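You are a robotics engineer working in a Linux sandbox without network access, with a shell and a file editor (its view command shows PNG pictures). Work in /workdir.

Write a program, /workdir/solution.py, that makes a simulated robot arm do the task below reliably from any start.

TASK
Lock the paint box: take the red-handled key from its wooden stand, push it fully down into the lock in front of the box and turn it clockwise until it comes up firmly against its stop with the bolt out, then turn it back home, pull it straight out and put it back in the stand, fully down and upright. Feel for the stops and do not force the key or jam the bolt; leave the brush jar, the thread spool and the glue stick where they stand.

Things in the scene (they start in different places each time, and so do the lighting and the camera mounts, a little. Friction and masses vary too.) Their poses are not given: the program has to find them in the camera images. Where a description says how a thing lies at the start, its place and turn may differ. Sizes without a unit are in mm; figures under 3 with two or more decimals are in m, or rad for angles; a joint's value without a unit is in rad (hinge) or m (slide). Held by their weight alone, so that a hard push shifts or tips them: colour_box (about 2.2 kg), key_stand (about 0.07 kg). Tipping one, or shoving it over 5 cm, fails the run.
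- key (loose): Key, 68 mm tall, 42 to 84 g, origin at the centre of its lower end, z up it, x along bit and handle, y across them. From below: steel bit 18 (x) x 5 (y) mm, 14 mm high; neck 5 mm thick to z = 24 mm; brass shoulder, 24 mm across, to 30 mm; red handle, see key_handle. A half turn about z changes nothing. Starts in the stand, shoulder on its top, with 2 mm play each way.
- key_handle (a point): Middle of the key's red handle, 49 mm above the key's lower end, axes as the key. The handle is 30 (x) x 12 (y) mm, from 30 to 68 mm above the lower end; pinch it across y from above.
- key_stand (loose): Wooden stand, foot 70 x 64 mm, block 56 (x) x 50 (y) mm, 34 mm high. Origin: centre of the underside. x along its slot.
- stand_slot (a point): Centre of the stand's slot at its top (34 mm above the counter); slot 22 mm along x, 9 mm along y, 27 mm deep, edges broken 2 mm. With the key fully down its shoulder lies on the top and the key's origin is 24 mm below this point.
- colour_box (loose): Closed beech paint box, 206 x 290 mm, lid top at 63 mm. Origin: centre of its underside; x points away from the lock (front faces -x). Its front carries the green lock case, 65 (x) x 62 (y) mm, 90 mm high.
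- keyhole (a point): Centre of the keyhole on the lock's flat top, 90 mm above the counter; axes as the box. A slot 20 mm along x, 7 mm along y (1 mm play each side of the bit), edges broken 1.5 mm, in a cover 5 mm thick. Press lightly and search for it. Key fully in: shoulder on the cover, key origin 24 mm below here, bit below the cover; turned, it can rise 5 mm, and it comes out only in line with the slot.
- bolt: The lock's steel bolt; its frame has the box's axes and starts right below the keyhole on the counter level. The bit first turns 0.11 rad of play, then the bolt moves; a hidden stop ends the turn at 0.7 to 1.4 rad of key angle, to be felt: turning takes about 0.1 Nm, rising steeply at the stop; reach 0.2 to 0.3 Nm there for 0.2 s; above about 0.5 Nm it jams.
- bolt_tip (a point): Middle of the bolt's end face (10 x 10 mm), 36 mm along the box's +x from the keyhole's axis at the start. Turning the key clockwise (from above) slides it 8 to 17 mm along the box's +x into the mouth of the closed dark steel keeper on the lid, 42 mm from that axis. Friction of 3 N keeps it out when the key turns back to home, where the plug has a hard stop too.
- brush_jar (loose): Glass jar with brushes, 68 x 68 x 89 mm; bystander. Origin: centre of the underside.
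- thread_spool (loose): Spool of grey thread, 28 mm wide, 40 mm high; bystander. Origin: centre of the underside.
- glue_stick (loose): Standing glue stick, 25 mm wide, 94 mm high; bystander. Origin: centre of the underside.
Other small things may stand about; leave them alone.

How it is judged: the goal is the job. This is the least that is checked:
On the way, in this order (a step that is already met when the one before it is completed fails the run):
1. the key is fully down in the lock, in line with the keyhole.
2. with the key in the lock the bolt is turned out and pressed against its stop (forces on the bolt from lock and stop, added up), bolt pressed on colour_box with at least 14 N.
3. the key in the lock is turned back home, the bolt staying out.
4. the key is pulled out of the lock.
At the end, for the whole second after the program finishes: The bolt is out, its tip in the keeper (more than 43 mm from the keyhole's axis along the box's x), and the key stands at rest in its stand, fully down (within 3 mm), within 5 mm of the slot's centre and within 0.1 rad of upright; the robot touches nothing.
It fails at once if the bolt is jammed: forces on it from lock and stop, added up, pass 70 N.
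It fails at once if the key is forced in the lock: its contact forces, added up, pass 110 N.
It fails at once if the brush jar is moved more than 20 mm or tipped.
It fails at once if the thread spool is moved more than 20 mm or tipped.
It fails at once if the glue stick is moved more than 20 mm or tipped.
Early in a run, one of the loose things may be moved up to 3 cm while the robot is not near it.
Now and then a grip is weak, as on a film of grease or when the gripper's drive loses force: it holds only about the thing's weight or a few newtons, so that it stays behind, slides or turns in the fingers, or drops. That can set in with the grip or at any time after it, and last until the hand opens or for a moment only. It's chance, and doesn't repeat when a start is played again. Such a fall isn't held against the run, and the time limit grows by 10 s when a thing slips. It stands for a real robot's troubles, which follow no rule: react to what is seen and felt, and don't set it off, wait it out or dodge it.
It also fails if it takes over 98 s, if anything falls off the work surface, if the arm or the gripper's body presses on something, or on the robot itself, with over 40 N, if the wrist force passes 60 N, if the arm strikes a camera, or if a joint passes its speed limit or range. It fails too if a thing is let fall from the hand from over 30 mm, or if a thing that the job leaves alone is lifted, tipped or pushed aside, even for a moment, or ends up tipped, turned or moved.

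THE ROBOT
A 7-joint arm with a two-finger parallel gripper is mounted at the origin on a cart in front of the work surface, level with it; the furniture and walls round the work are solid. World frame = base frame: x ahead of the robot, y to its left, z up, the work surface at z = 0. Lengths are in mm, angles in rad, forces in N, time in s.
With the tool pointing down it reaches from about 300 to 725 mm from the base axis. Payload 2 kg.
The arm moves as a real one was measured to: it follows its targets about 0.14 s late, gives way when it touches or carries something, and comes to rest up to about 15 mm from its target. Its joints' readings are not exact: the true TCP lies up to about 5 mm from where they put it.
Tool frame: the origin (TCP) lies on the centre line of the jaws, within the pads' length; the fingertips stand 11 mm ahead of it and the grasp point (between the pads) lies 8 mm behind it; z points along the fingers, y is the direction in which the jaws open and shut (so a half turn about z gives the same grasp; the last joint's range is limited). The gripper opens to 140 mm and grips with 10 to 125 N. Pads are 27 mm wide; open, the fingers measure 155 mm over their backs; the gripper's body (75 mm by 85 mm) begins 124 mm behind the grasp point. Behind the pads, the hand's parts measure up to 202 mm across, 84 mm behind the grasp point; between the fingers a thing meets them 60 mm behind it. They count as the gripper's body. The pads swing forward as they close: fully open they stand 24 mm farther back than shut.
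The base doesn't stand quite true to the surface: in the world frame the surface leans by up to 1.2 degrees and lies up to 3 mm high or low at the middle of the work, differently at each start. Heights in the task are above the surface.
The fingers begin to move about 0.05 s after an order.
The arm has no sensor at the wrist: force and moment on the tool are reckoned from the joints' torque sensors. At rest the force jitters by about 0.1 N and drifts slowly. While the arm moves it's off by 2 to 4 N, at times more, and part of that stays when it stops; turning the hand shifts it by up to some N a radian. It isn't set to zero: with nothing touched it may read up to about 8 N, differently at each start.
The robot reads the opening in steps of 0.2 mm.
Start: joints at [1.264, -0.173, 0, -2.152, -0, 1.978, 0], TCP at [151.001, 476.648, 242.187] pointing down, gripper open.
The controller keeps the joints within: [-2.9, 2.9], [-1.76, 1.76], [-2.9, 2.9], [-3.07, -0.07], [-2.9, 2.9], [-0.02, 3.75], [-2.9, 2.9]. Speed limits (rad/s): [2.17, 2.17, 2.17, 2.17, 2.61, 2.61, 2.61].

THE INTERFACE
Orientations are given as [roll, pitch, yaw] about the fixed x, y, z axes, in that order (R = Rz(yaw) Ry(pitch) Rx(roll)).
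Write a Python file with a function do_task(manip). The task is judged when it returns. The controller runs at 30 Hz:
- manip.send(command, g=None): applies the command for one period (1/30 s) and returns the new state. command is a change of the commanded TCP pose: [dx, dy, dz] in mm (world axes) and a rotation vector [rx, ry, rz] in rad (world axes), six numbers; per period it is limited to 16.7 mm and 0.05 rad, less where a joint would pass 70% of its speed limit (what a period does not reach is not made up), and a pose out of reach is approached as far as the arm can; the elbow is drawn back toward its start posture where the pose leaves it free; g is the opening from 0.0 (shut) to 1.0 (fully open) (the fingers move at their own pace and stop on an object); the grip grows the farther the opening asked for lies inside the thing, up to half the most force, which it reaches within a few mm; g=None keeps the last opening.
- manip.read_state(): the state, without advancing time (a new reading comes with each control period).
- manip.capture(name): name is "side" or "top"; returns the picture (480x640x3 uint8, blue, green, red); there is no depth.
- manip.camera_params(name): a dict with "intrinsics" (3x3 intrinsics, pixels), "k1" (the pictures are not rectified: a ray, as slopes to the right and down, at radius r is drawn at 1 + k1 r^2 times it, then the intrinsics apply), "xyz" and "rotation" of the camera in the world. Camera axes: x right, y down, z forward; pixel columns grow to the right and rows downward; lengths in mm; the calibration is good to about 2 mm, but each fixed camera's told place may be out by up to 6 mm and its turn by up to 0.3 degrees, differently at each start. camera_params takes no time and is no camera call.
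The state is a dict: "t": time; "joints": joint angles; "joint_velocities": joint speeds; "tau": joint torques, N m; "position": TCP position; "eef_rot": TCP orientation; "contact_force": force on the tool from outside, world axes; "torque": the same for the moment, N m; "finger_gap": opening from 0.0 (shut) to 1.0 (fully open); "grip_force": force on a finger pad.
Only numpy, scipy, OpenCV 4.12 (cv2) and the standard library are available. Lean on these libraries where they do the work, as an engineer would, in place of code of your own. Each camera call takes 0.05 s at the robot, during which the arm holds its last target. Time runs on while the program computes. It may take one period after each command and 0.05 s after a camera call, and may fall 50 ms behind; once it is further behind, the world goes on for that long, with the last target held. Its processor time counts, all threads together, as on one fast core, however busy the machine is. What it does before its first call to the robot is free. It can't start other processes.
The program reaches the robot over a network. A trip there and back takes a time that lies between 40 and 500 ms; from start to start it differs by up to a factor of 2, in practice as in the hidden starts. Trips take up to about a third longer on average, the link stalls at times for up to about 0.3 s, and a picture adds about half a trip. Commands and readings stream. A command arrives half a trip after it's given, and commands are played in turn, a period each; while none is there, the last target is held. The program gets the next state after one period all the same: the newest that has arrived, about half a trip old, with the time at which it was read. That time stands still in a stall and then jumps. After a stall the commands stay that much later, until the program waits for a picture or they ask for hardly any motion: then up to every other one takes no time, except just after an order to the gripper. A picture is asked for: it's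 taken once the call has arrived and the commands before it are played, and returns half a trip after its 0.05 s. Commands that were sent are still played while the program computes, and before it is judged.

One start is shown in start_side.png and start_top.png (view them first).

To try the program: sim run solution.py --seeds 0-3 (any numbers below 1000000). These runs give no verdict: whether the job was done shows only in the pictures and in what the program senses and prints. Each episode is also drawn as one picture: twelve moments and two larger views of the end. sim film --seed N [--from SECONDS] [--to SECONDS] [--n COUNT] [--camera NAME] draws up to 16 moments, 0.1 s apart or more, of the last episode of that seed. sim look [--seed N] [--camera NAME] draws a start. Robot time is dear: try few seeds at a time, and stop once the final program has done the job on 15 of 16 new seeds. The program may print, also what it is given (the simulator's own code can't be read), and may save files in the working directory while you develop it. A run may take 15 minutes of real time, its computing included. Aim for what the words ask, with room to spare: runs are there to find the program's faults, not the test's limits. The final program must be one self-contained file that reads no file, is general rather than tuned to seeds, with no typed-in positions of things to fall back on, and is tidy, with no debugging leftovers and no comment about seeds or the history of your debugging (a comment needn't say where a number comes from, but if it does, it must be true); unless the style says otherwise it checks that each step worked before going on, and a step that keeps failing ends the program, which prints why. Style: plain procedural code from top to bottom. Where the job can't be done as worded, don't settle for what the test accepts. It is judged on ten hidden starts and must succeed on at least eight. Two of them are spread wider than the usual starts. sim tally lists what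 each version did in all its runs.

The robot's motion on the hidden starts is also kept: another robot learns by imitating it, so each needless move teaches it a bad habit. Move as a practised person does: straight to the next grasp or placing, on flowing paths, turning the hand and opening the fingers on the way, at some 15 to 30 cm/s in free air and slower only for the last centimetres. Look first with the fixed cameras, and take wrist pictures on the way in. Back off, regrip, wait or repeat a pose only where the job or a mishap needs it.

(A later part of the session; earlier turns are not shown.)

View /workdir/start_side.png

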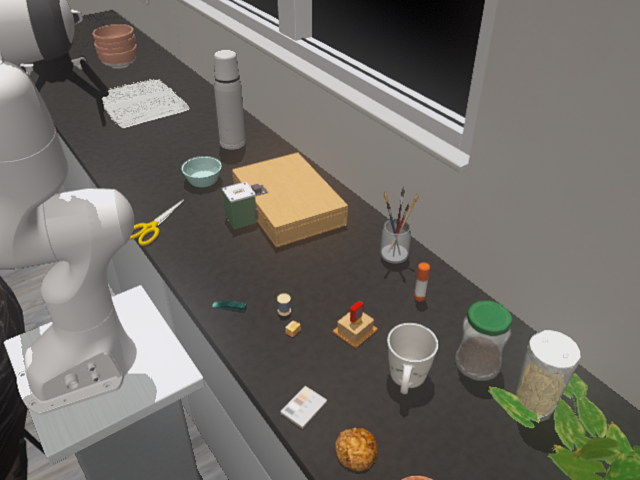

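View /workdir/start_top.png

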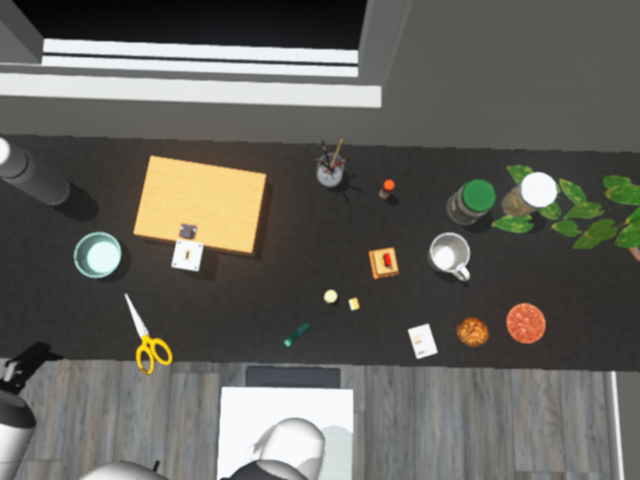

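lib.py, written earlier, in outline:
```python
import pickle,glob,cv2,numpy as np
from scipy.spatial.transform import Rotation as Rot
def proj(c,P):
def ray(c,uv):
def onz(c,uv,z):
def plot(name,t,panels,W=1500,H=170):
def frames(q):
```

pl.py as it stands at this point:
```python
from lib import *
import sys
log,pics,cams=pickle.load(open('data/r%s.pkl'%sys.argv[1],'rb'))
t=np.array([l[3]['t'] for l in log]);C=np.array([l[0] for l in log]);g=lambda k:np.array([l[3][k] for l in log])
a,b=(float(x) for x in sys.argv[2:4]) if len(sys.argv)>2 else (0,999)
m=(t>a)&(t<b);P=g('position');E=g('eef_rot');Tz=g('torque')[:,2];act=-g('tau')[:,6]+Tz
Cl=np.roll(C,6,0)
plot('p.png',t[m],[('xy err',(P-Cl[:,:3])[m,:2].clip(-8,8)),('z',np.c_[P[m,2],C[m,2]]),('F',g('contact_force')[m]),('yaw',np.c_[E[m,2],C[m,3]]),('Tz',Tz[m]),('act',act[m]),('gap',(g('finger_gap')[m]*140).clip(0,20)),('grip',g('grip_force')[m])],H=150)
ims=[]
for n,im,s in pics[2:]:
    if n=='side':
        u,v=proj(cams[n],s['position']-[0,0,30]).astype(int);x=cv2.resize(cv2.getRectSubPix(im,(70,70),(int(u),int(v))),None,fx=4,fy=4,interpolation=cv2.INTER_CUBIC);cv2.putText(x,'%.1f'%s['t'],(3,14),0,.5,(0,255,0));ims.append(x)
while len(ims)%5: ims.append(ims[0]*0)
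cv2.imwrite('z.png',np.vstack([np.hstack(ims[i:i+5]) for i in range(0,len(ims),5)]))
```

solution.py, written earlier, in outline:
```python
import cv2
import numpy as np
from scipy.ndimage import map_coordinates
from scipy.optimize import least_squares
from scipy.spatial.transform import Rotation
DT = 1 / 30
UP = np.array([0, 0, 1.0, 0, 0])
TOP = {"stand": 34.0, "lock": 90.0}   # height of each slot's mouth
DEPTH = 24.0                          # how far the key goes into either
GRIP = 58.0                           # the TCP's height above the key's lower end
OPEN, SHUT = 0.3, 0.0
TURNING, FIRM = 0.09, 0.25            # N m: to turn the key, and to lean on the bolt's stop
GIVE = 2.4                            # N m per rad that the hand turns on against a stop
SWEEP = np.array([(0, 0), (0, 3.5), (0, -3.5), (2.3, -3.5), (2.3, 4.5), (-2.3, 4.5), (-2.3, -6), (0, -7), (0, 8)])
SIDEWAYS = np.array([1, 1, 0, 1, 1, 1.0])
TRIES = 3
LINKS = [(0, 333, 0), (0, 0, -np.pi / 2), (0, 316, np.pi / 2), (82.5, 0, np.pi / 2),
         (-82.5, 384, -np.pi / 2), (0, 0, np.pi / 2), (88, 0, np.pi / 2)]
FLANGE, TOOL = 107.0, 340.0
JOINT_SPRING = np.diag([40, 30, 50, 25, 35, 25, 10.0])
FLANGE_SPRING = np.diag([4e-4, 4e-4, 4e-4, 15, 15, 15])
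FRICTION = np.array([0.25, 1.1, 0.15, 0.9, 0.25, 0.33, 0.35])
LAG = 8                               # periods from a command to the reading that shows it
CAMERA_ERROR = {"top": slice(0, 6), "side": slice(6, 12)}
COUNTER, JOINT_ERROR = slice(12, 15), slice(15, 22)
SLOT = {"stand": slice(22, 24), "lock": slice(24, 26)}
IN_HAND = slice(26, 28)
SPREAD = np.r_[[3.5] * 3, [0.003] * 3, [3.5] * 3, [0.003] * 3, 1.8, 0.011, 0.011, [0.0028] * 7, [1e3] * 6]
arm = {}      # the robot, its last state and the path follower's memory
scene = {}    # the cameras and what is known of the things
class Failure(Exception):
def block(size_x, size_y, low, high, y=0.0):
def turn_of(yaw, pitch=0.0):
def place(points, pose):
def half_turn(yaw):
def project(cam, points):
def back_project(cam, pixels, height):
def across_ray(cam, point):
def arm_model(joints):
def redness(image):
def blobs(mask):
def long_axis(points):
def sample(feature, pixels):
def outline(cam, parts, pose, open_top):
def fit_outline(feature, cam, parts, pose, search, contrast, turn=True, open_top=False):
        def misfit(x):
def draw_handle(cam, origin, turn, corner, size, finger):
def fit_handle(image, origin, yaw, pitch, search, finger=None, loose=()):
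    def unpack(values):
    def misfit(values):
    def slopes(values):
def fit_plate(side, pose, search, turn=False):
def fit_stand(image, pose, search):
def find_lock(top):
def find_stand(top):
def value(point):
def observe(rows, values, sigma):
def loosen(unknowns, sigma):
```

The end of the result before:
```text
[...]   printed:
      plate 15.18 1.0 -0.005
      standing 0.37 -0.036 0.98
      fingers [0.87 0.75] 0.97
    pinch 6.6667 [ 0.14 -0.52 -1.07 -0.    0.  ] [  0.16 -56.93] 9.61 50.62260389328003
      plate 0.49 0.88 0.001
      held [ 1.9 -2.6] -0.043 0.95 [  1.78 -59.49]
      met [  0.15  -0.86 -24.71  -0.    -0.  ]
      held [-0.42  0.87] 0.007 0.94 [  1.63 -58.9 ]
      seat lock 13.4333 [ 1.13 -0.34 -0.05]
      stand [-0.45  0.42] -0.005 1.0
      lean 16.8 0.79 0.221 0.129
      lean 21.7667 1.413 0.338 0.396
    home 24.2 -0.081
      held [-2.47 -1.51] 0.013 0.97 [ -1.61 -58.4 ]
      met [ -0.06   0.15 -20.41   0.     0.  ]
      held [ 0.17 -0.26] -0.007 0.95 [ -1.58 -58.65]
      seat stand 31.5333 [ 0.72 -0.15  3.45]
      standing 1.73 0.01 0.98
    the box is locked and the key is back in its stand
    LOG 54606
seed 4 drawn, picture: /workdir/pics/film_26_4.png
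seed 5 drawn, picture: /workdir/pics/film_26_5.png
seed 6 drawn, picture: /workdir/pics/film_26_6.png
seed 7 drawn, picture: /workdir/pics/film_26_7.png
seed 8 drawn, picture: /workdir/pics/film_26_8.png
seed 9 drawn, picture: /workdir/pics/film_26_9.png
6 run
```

```bash
cd /workdir; cat > tq3.py <<'E'
from lib import *
import sys
ims=[]
for tag in sys.argv[1:]:
    log,pics,cams=pickle.load(open('data/r%s.pkl'%tag,'rb'))
    g=lambda k:np.array([l[3][k] for l in log]);t=g('t');P=g('position');y=g('eef_rot')[:,2];T=g('torque')[:,2];C=np.array([l[0] for l in log])
    i=np.argmin(y);m=(P[:,2]<P[i,2]+4)&(np.hypot(*(P[:,:2]-P[i,:2]).T)<15);a=y[m][0]-y;m&=(a>.55)&(t<t[i]+.2)
    rate=-np.gradient(C[:,3])*30
    lag=(0.15*t-a)*25;lag=lag[m]-lag[m][min(25,m.sum()-1)]
    plot('p.png',t[m],[(tag+' Tz (red), rate (green) lag(blue) v(black)',np.c_[T[m]-T[m][:10].mean(),rate[m].clip(-.1,.3),(lag+.2)%.6-.2,g('joint_velocities')[m,6].clip(-.1,.3)])],H=220);ims.append(cv2.imread('p.png'))
cv2.imwrite('q.png',np.vstack(ims))
E
python3 tq3.py 68122 56822 69570 92215 50774 54606
cat > v5.py <<'E'
from lib import D
from solution import *
np.set_printoptions(suppress=True,linewidth=220,precision=2)
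R=[]
for d in D:
    for n in('top','side'): scene[n]=dict(d[n+'_p'],R=Rotation.from_euler('xyz',d[n+'_p']['rotation']).as_matrix())
    S=find_stand(d['top']);c=scene['side'];im=d['side'].astype(float)
    k=fit_handle(d['side'],S[:3]-[0,0,24],S[3],0,10)[0];k=back_project(c,project(c,k),10)
    g=np.r_[k[:2],34,S[3]]
    p,q=fit_outline(im[...,1],c,[block(56,50,0,0)[:4]],g,2,10,False)
    p2,q2=fit_outline((im[...,2]-im[...,0])/(im[...,2]+im[...,0]+60),c,[np.vstack([block(56,50,0,0),block(70,64,-34,-28)])],g,2,.04,False)
    ax=across_ray(c,k);print(ax@(p-g)[:3],round(q,2),ax@(p2-g)[:3],round(q2,2));R.append(np.r_[ax@(p-g)[:3],ax@(p2-g)[:3]])
print(np.mean(R,0),np.std(R,0))
E
python3 v5.py
```

View /workdir/q.png

```text
[-0.11 -0.96] 0.89 [-0.32  0.72] 0.62
[-1.29 -0.5 ] 0.9 [-1.41  0.94] 0.72
[ 0.88 -0.36] 0.67 [0.21 0.5 ] 0.81
[-0.51  0.22] 0.79 [0.39 1.93] 0.6
[-1.38 -0.67] 0.83 [-1.28  0.5 ] 0.75
[-1.17  4.46] 0.52 [0.92 0.99] 0.44
[-1.57  0.02] 0.89 [-1.2   1.11] 0.72
[-0.92 -0.65] 0.87 [-1.18  1.43] 0.73
[ 0.31 -0.69] 0.93 [0.39 0.94] 0.73
[-0.28 -0.36] 0.86 [-1.11  1.03] 0.76
[-0.05 -0.84] 0.86 [-0.43  0.25] 0.75
[-0.75 -0.93] 0.66 [ 0.1  -0.07] 0.78
[-0.1  -1.44] 0.85 [0.31 0.12] 0.83
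[-0.81 -1.49] 0.83 [-1.91 -0.17] 0.79
[-0.55 -0.3  -0.47  0.73] [0.68 1.4  0.84 0.56]
```

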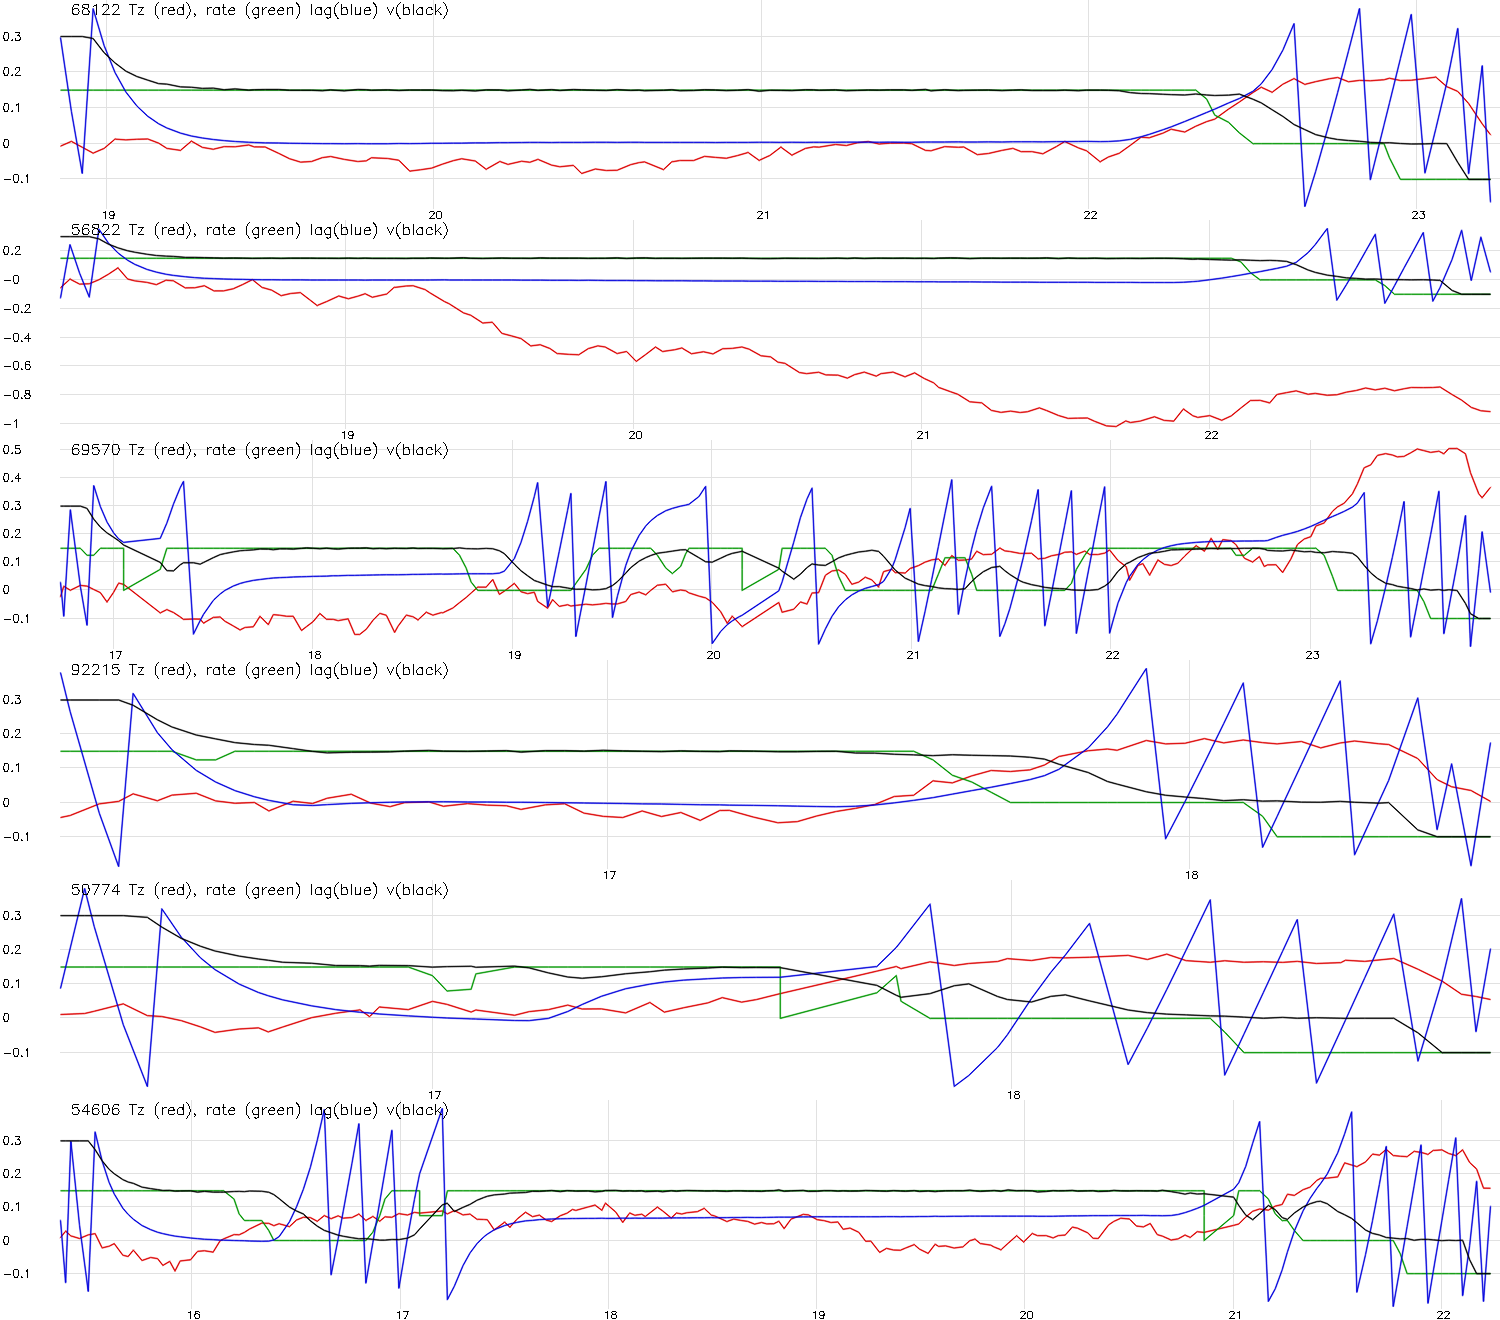

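```bash
cd /workdir; cat > tq4.py <<'E'
from lib import *
import sys
ims=[]
for tag in sys.argv[1:]:
    log,pics,cams=pickle.load(open('data/r%s.pkl'%tag,'rb'))
    g=lambda k:np.array([l[3][k] for l in log]);t=g('t');P=g('position');y=g('eef_rot')[:,2];C=np.array([l[0] for l in log])
    i=np.argmin(y);m=(P[:,2]<P[i,2]+4)&(np.hypot(*(P[:,:2]-P[i,:2]).T)<15);a=y[m][0]-y;m&=(a>.5)&(t<t[i]-.4)
    rate=-np.gradient(C[:,3])*30;v=g('joint_velocities')[:,6];Y=[]
    for tau in (0.10,.12,.14):
        lag=(0.15*t-a-tau*v)*25
        Y.append(np.array([lag[k]-lag[max(0,k-9):k+1].min() for k in range(len(t))])[m].clip(0,.15))
    plot('p.png',t[m],[(tag+' tau .10 r .12 g .14 b; rate',np.c_[np.array(Y).T,rate[m].clip(0,.3)/2])],H=200);ims.append(cv2.imread('p.png'))
cv2.imwrite('q.png',np.vstack(ims))
E
python3 tq4.py 68122 56822 69570 92215 50774 54606
```

View /workdir/q.png

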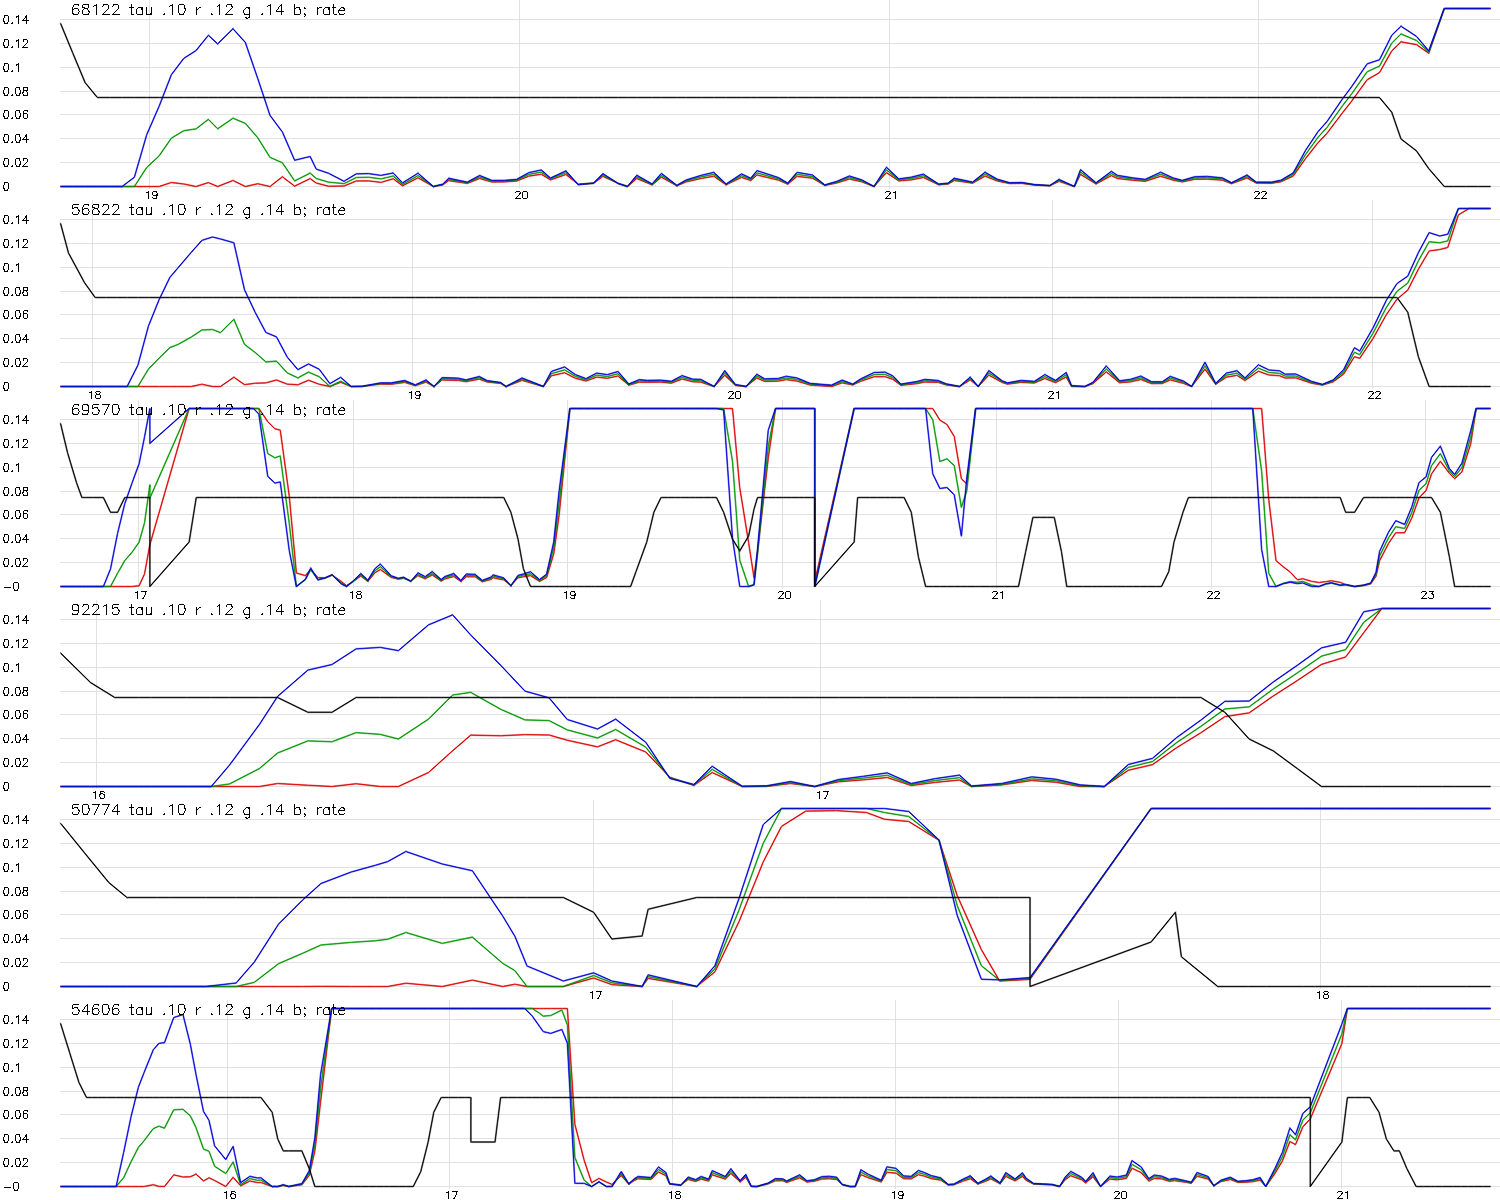

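```bash
cd /workdir; python3 pl.py 54606 26 35; python3 an.py 54606 | grep -v fingers
```

View /workdir/p.png

View /workdir/z.png

```text
Traceback (most recent call last):
  File "/workdir/an.py", line 10, in <module>
    p,q=fit_plate(im,'side',L,14,True);print('t %.1f'%s['t'],'tcp',s['position'],s['eef_rot'],'plate',p,'%.2f'%q)
        ~~~~~~~~~^^^^^^^^^^^^^^^^^^^^^
TypeError: fit_plate() takes from 3 to 4 positional arguments but 5 were given
```

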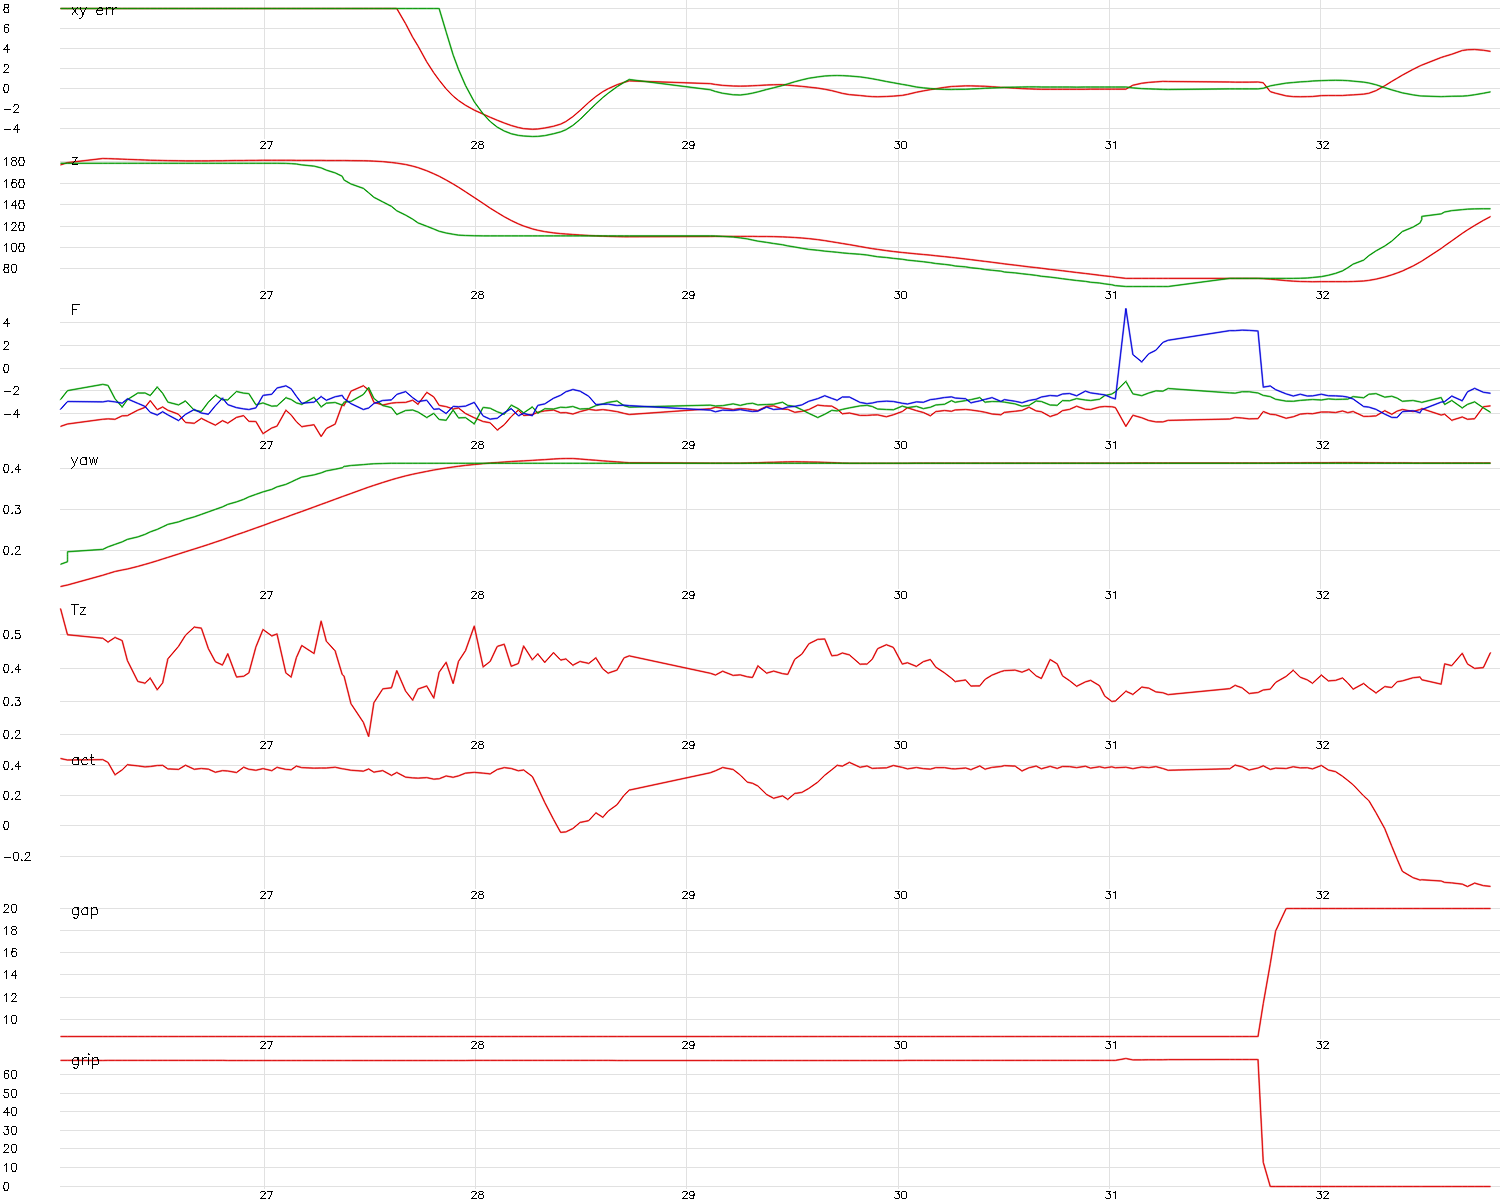

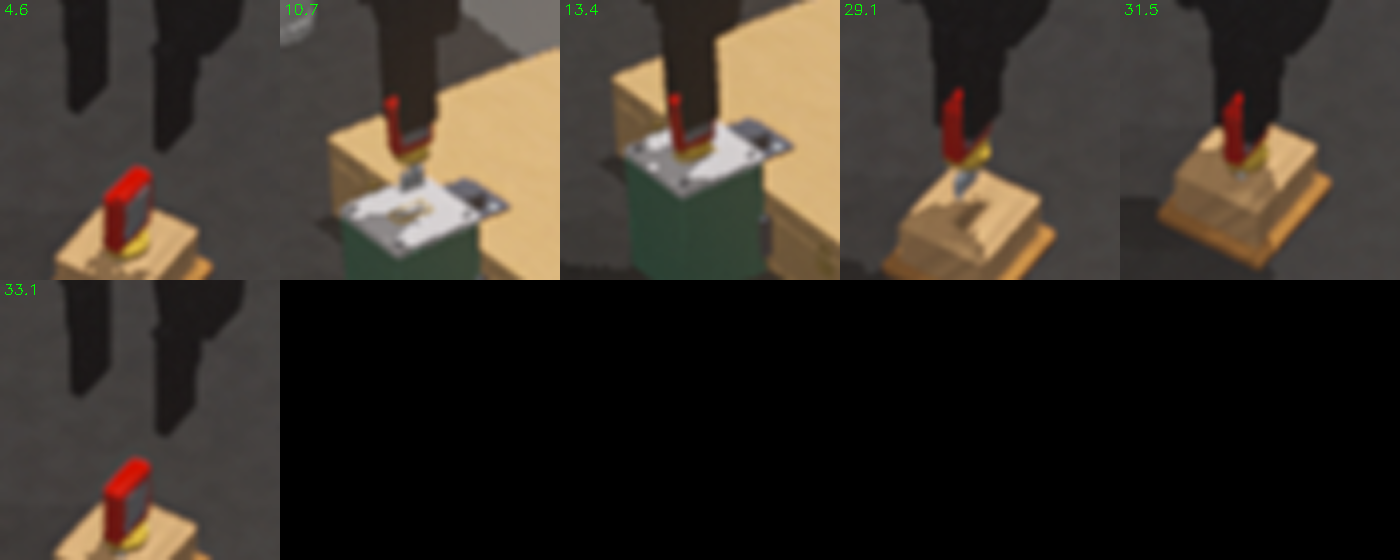

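```bash
cd /workdir; sed -i "s/fit_plate(im,'side',L/fit_plate(im,L/" an.py; sed -i "s/^    f=\[block/    else: k=fit_handle(im,St[:3]-[0,0,24],St[3],0,10);print('   key',back_project(cam,project(cam,k[0]),10))\n    f=[block/" an.py; python3 an.py 54606;  python3 pl.py 54606 5 26
```

View /workdir/p.png

```text
t 0.4 tcp [151.58 476.64 242.11] [-3.14  0.    1.26] plate [503.68 188.59  90.     0.1 ] 0.99
   key [ 405.73 -203.47    8.2 ] [ 404.82 -204.86   10.  ]
t 4.6 tcp [ 411.06 -207.39  133.53] [-3.14  0.    0.42] plate [521.92 195.99  90.     0.1 ] 1.00
   key [ 404.87 -204.84   10.  ]
   fingers-tcp [-5.55 -1.38] 0.97
t 10.7 tcp [532.82 197.44 164.87] [-3.14  0.    0.11] plate [521.2  195.77  90.     0.11] 0.88
   key-tcp [ -2.61 -53.19] 0.94 on z66 [554.12 249.94  66.  ] on z10 [593.93 325.85  10.  ]
   fingers-tcp [-5.05 -4.13] 0.60
t 13.4 tcp [530.48 198.2  123.06] [ 3.14 -0.    0.11] plate [521.28 195.64  90.     0.14] 0.85
   key-tcp [ -2.91 -51.54] 0.94 on z66 [522.72 195.82  66.  ] on z10 [560.48 268.19  10.  ]
   fingers-tcp [-5.62 -3.49] 0.68
t 29.1 tcp [ 410.21 -204.97  110.66] [-3.14 -0.    0.41] plate [521.92 196.48  90.     0.11] 0.94
   key-tcp [ -7.43 -44.83] 0.97 on z66 [ 394.82 -215.52   66.  ] on z10 [ 424.21 -170.05   10.  ]
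   fingers-tcp [-6.79 -1.56] 0.66
t 31.5 tcp [ 412.06 -205.24   71.48] [ 3.14 -0.    0.42] plate [521.07 195.82  90.    -0.12] 0.26
   key-tcp [ -6.98 -44.01] 0.95 on z66 [ 377.55 -246.06   66.  ] on z10 [ 405.81 -202.58   10.  ]
   fingers-tcp [-6.6  -1.46] 0.65
t 33.1 tcp [ 414.04 -204.58  141.32] [-3.14 -0.01  0.41] plate [521.92 195.99  90.     0.1 ] 1.00
   key [ 406.23 -202.15   10.  ]
   fingers-tcp [-5.48 -3.78] 0.97
```

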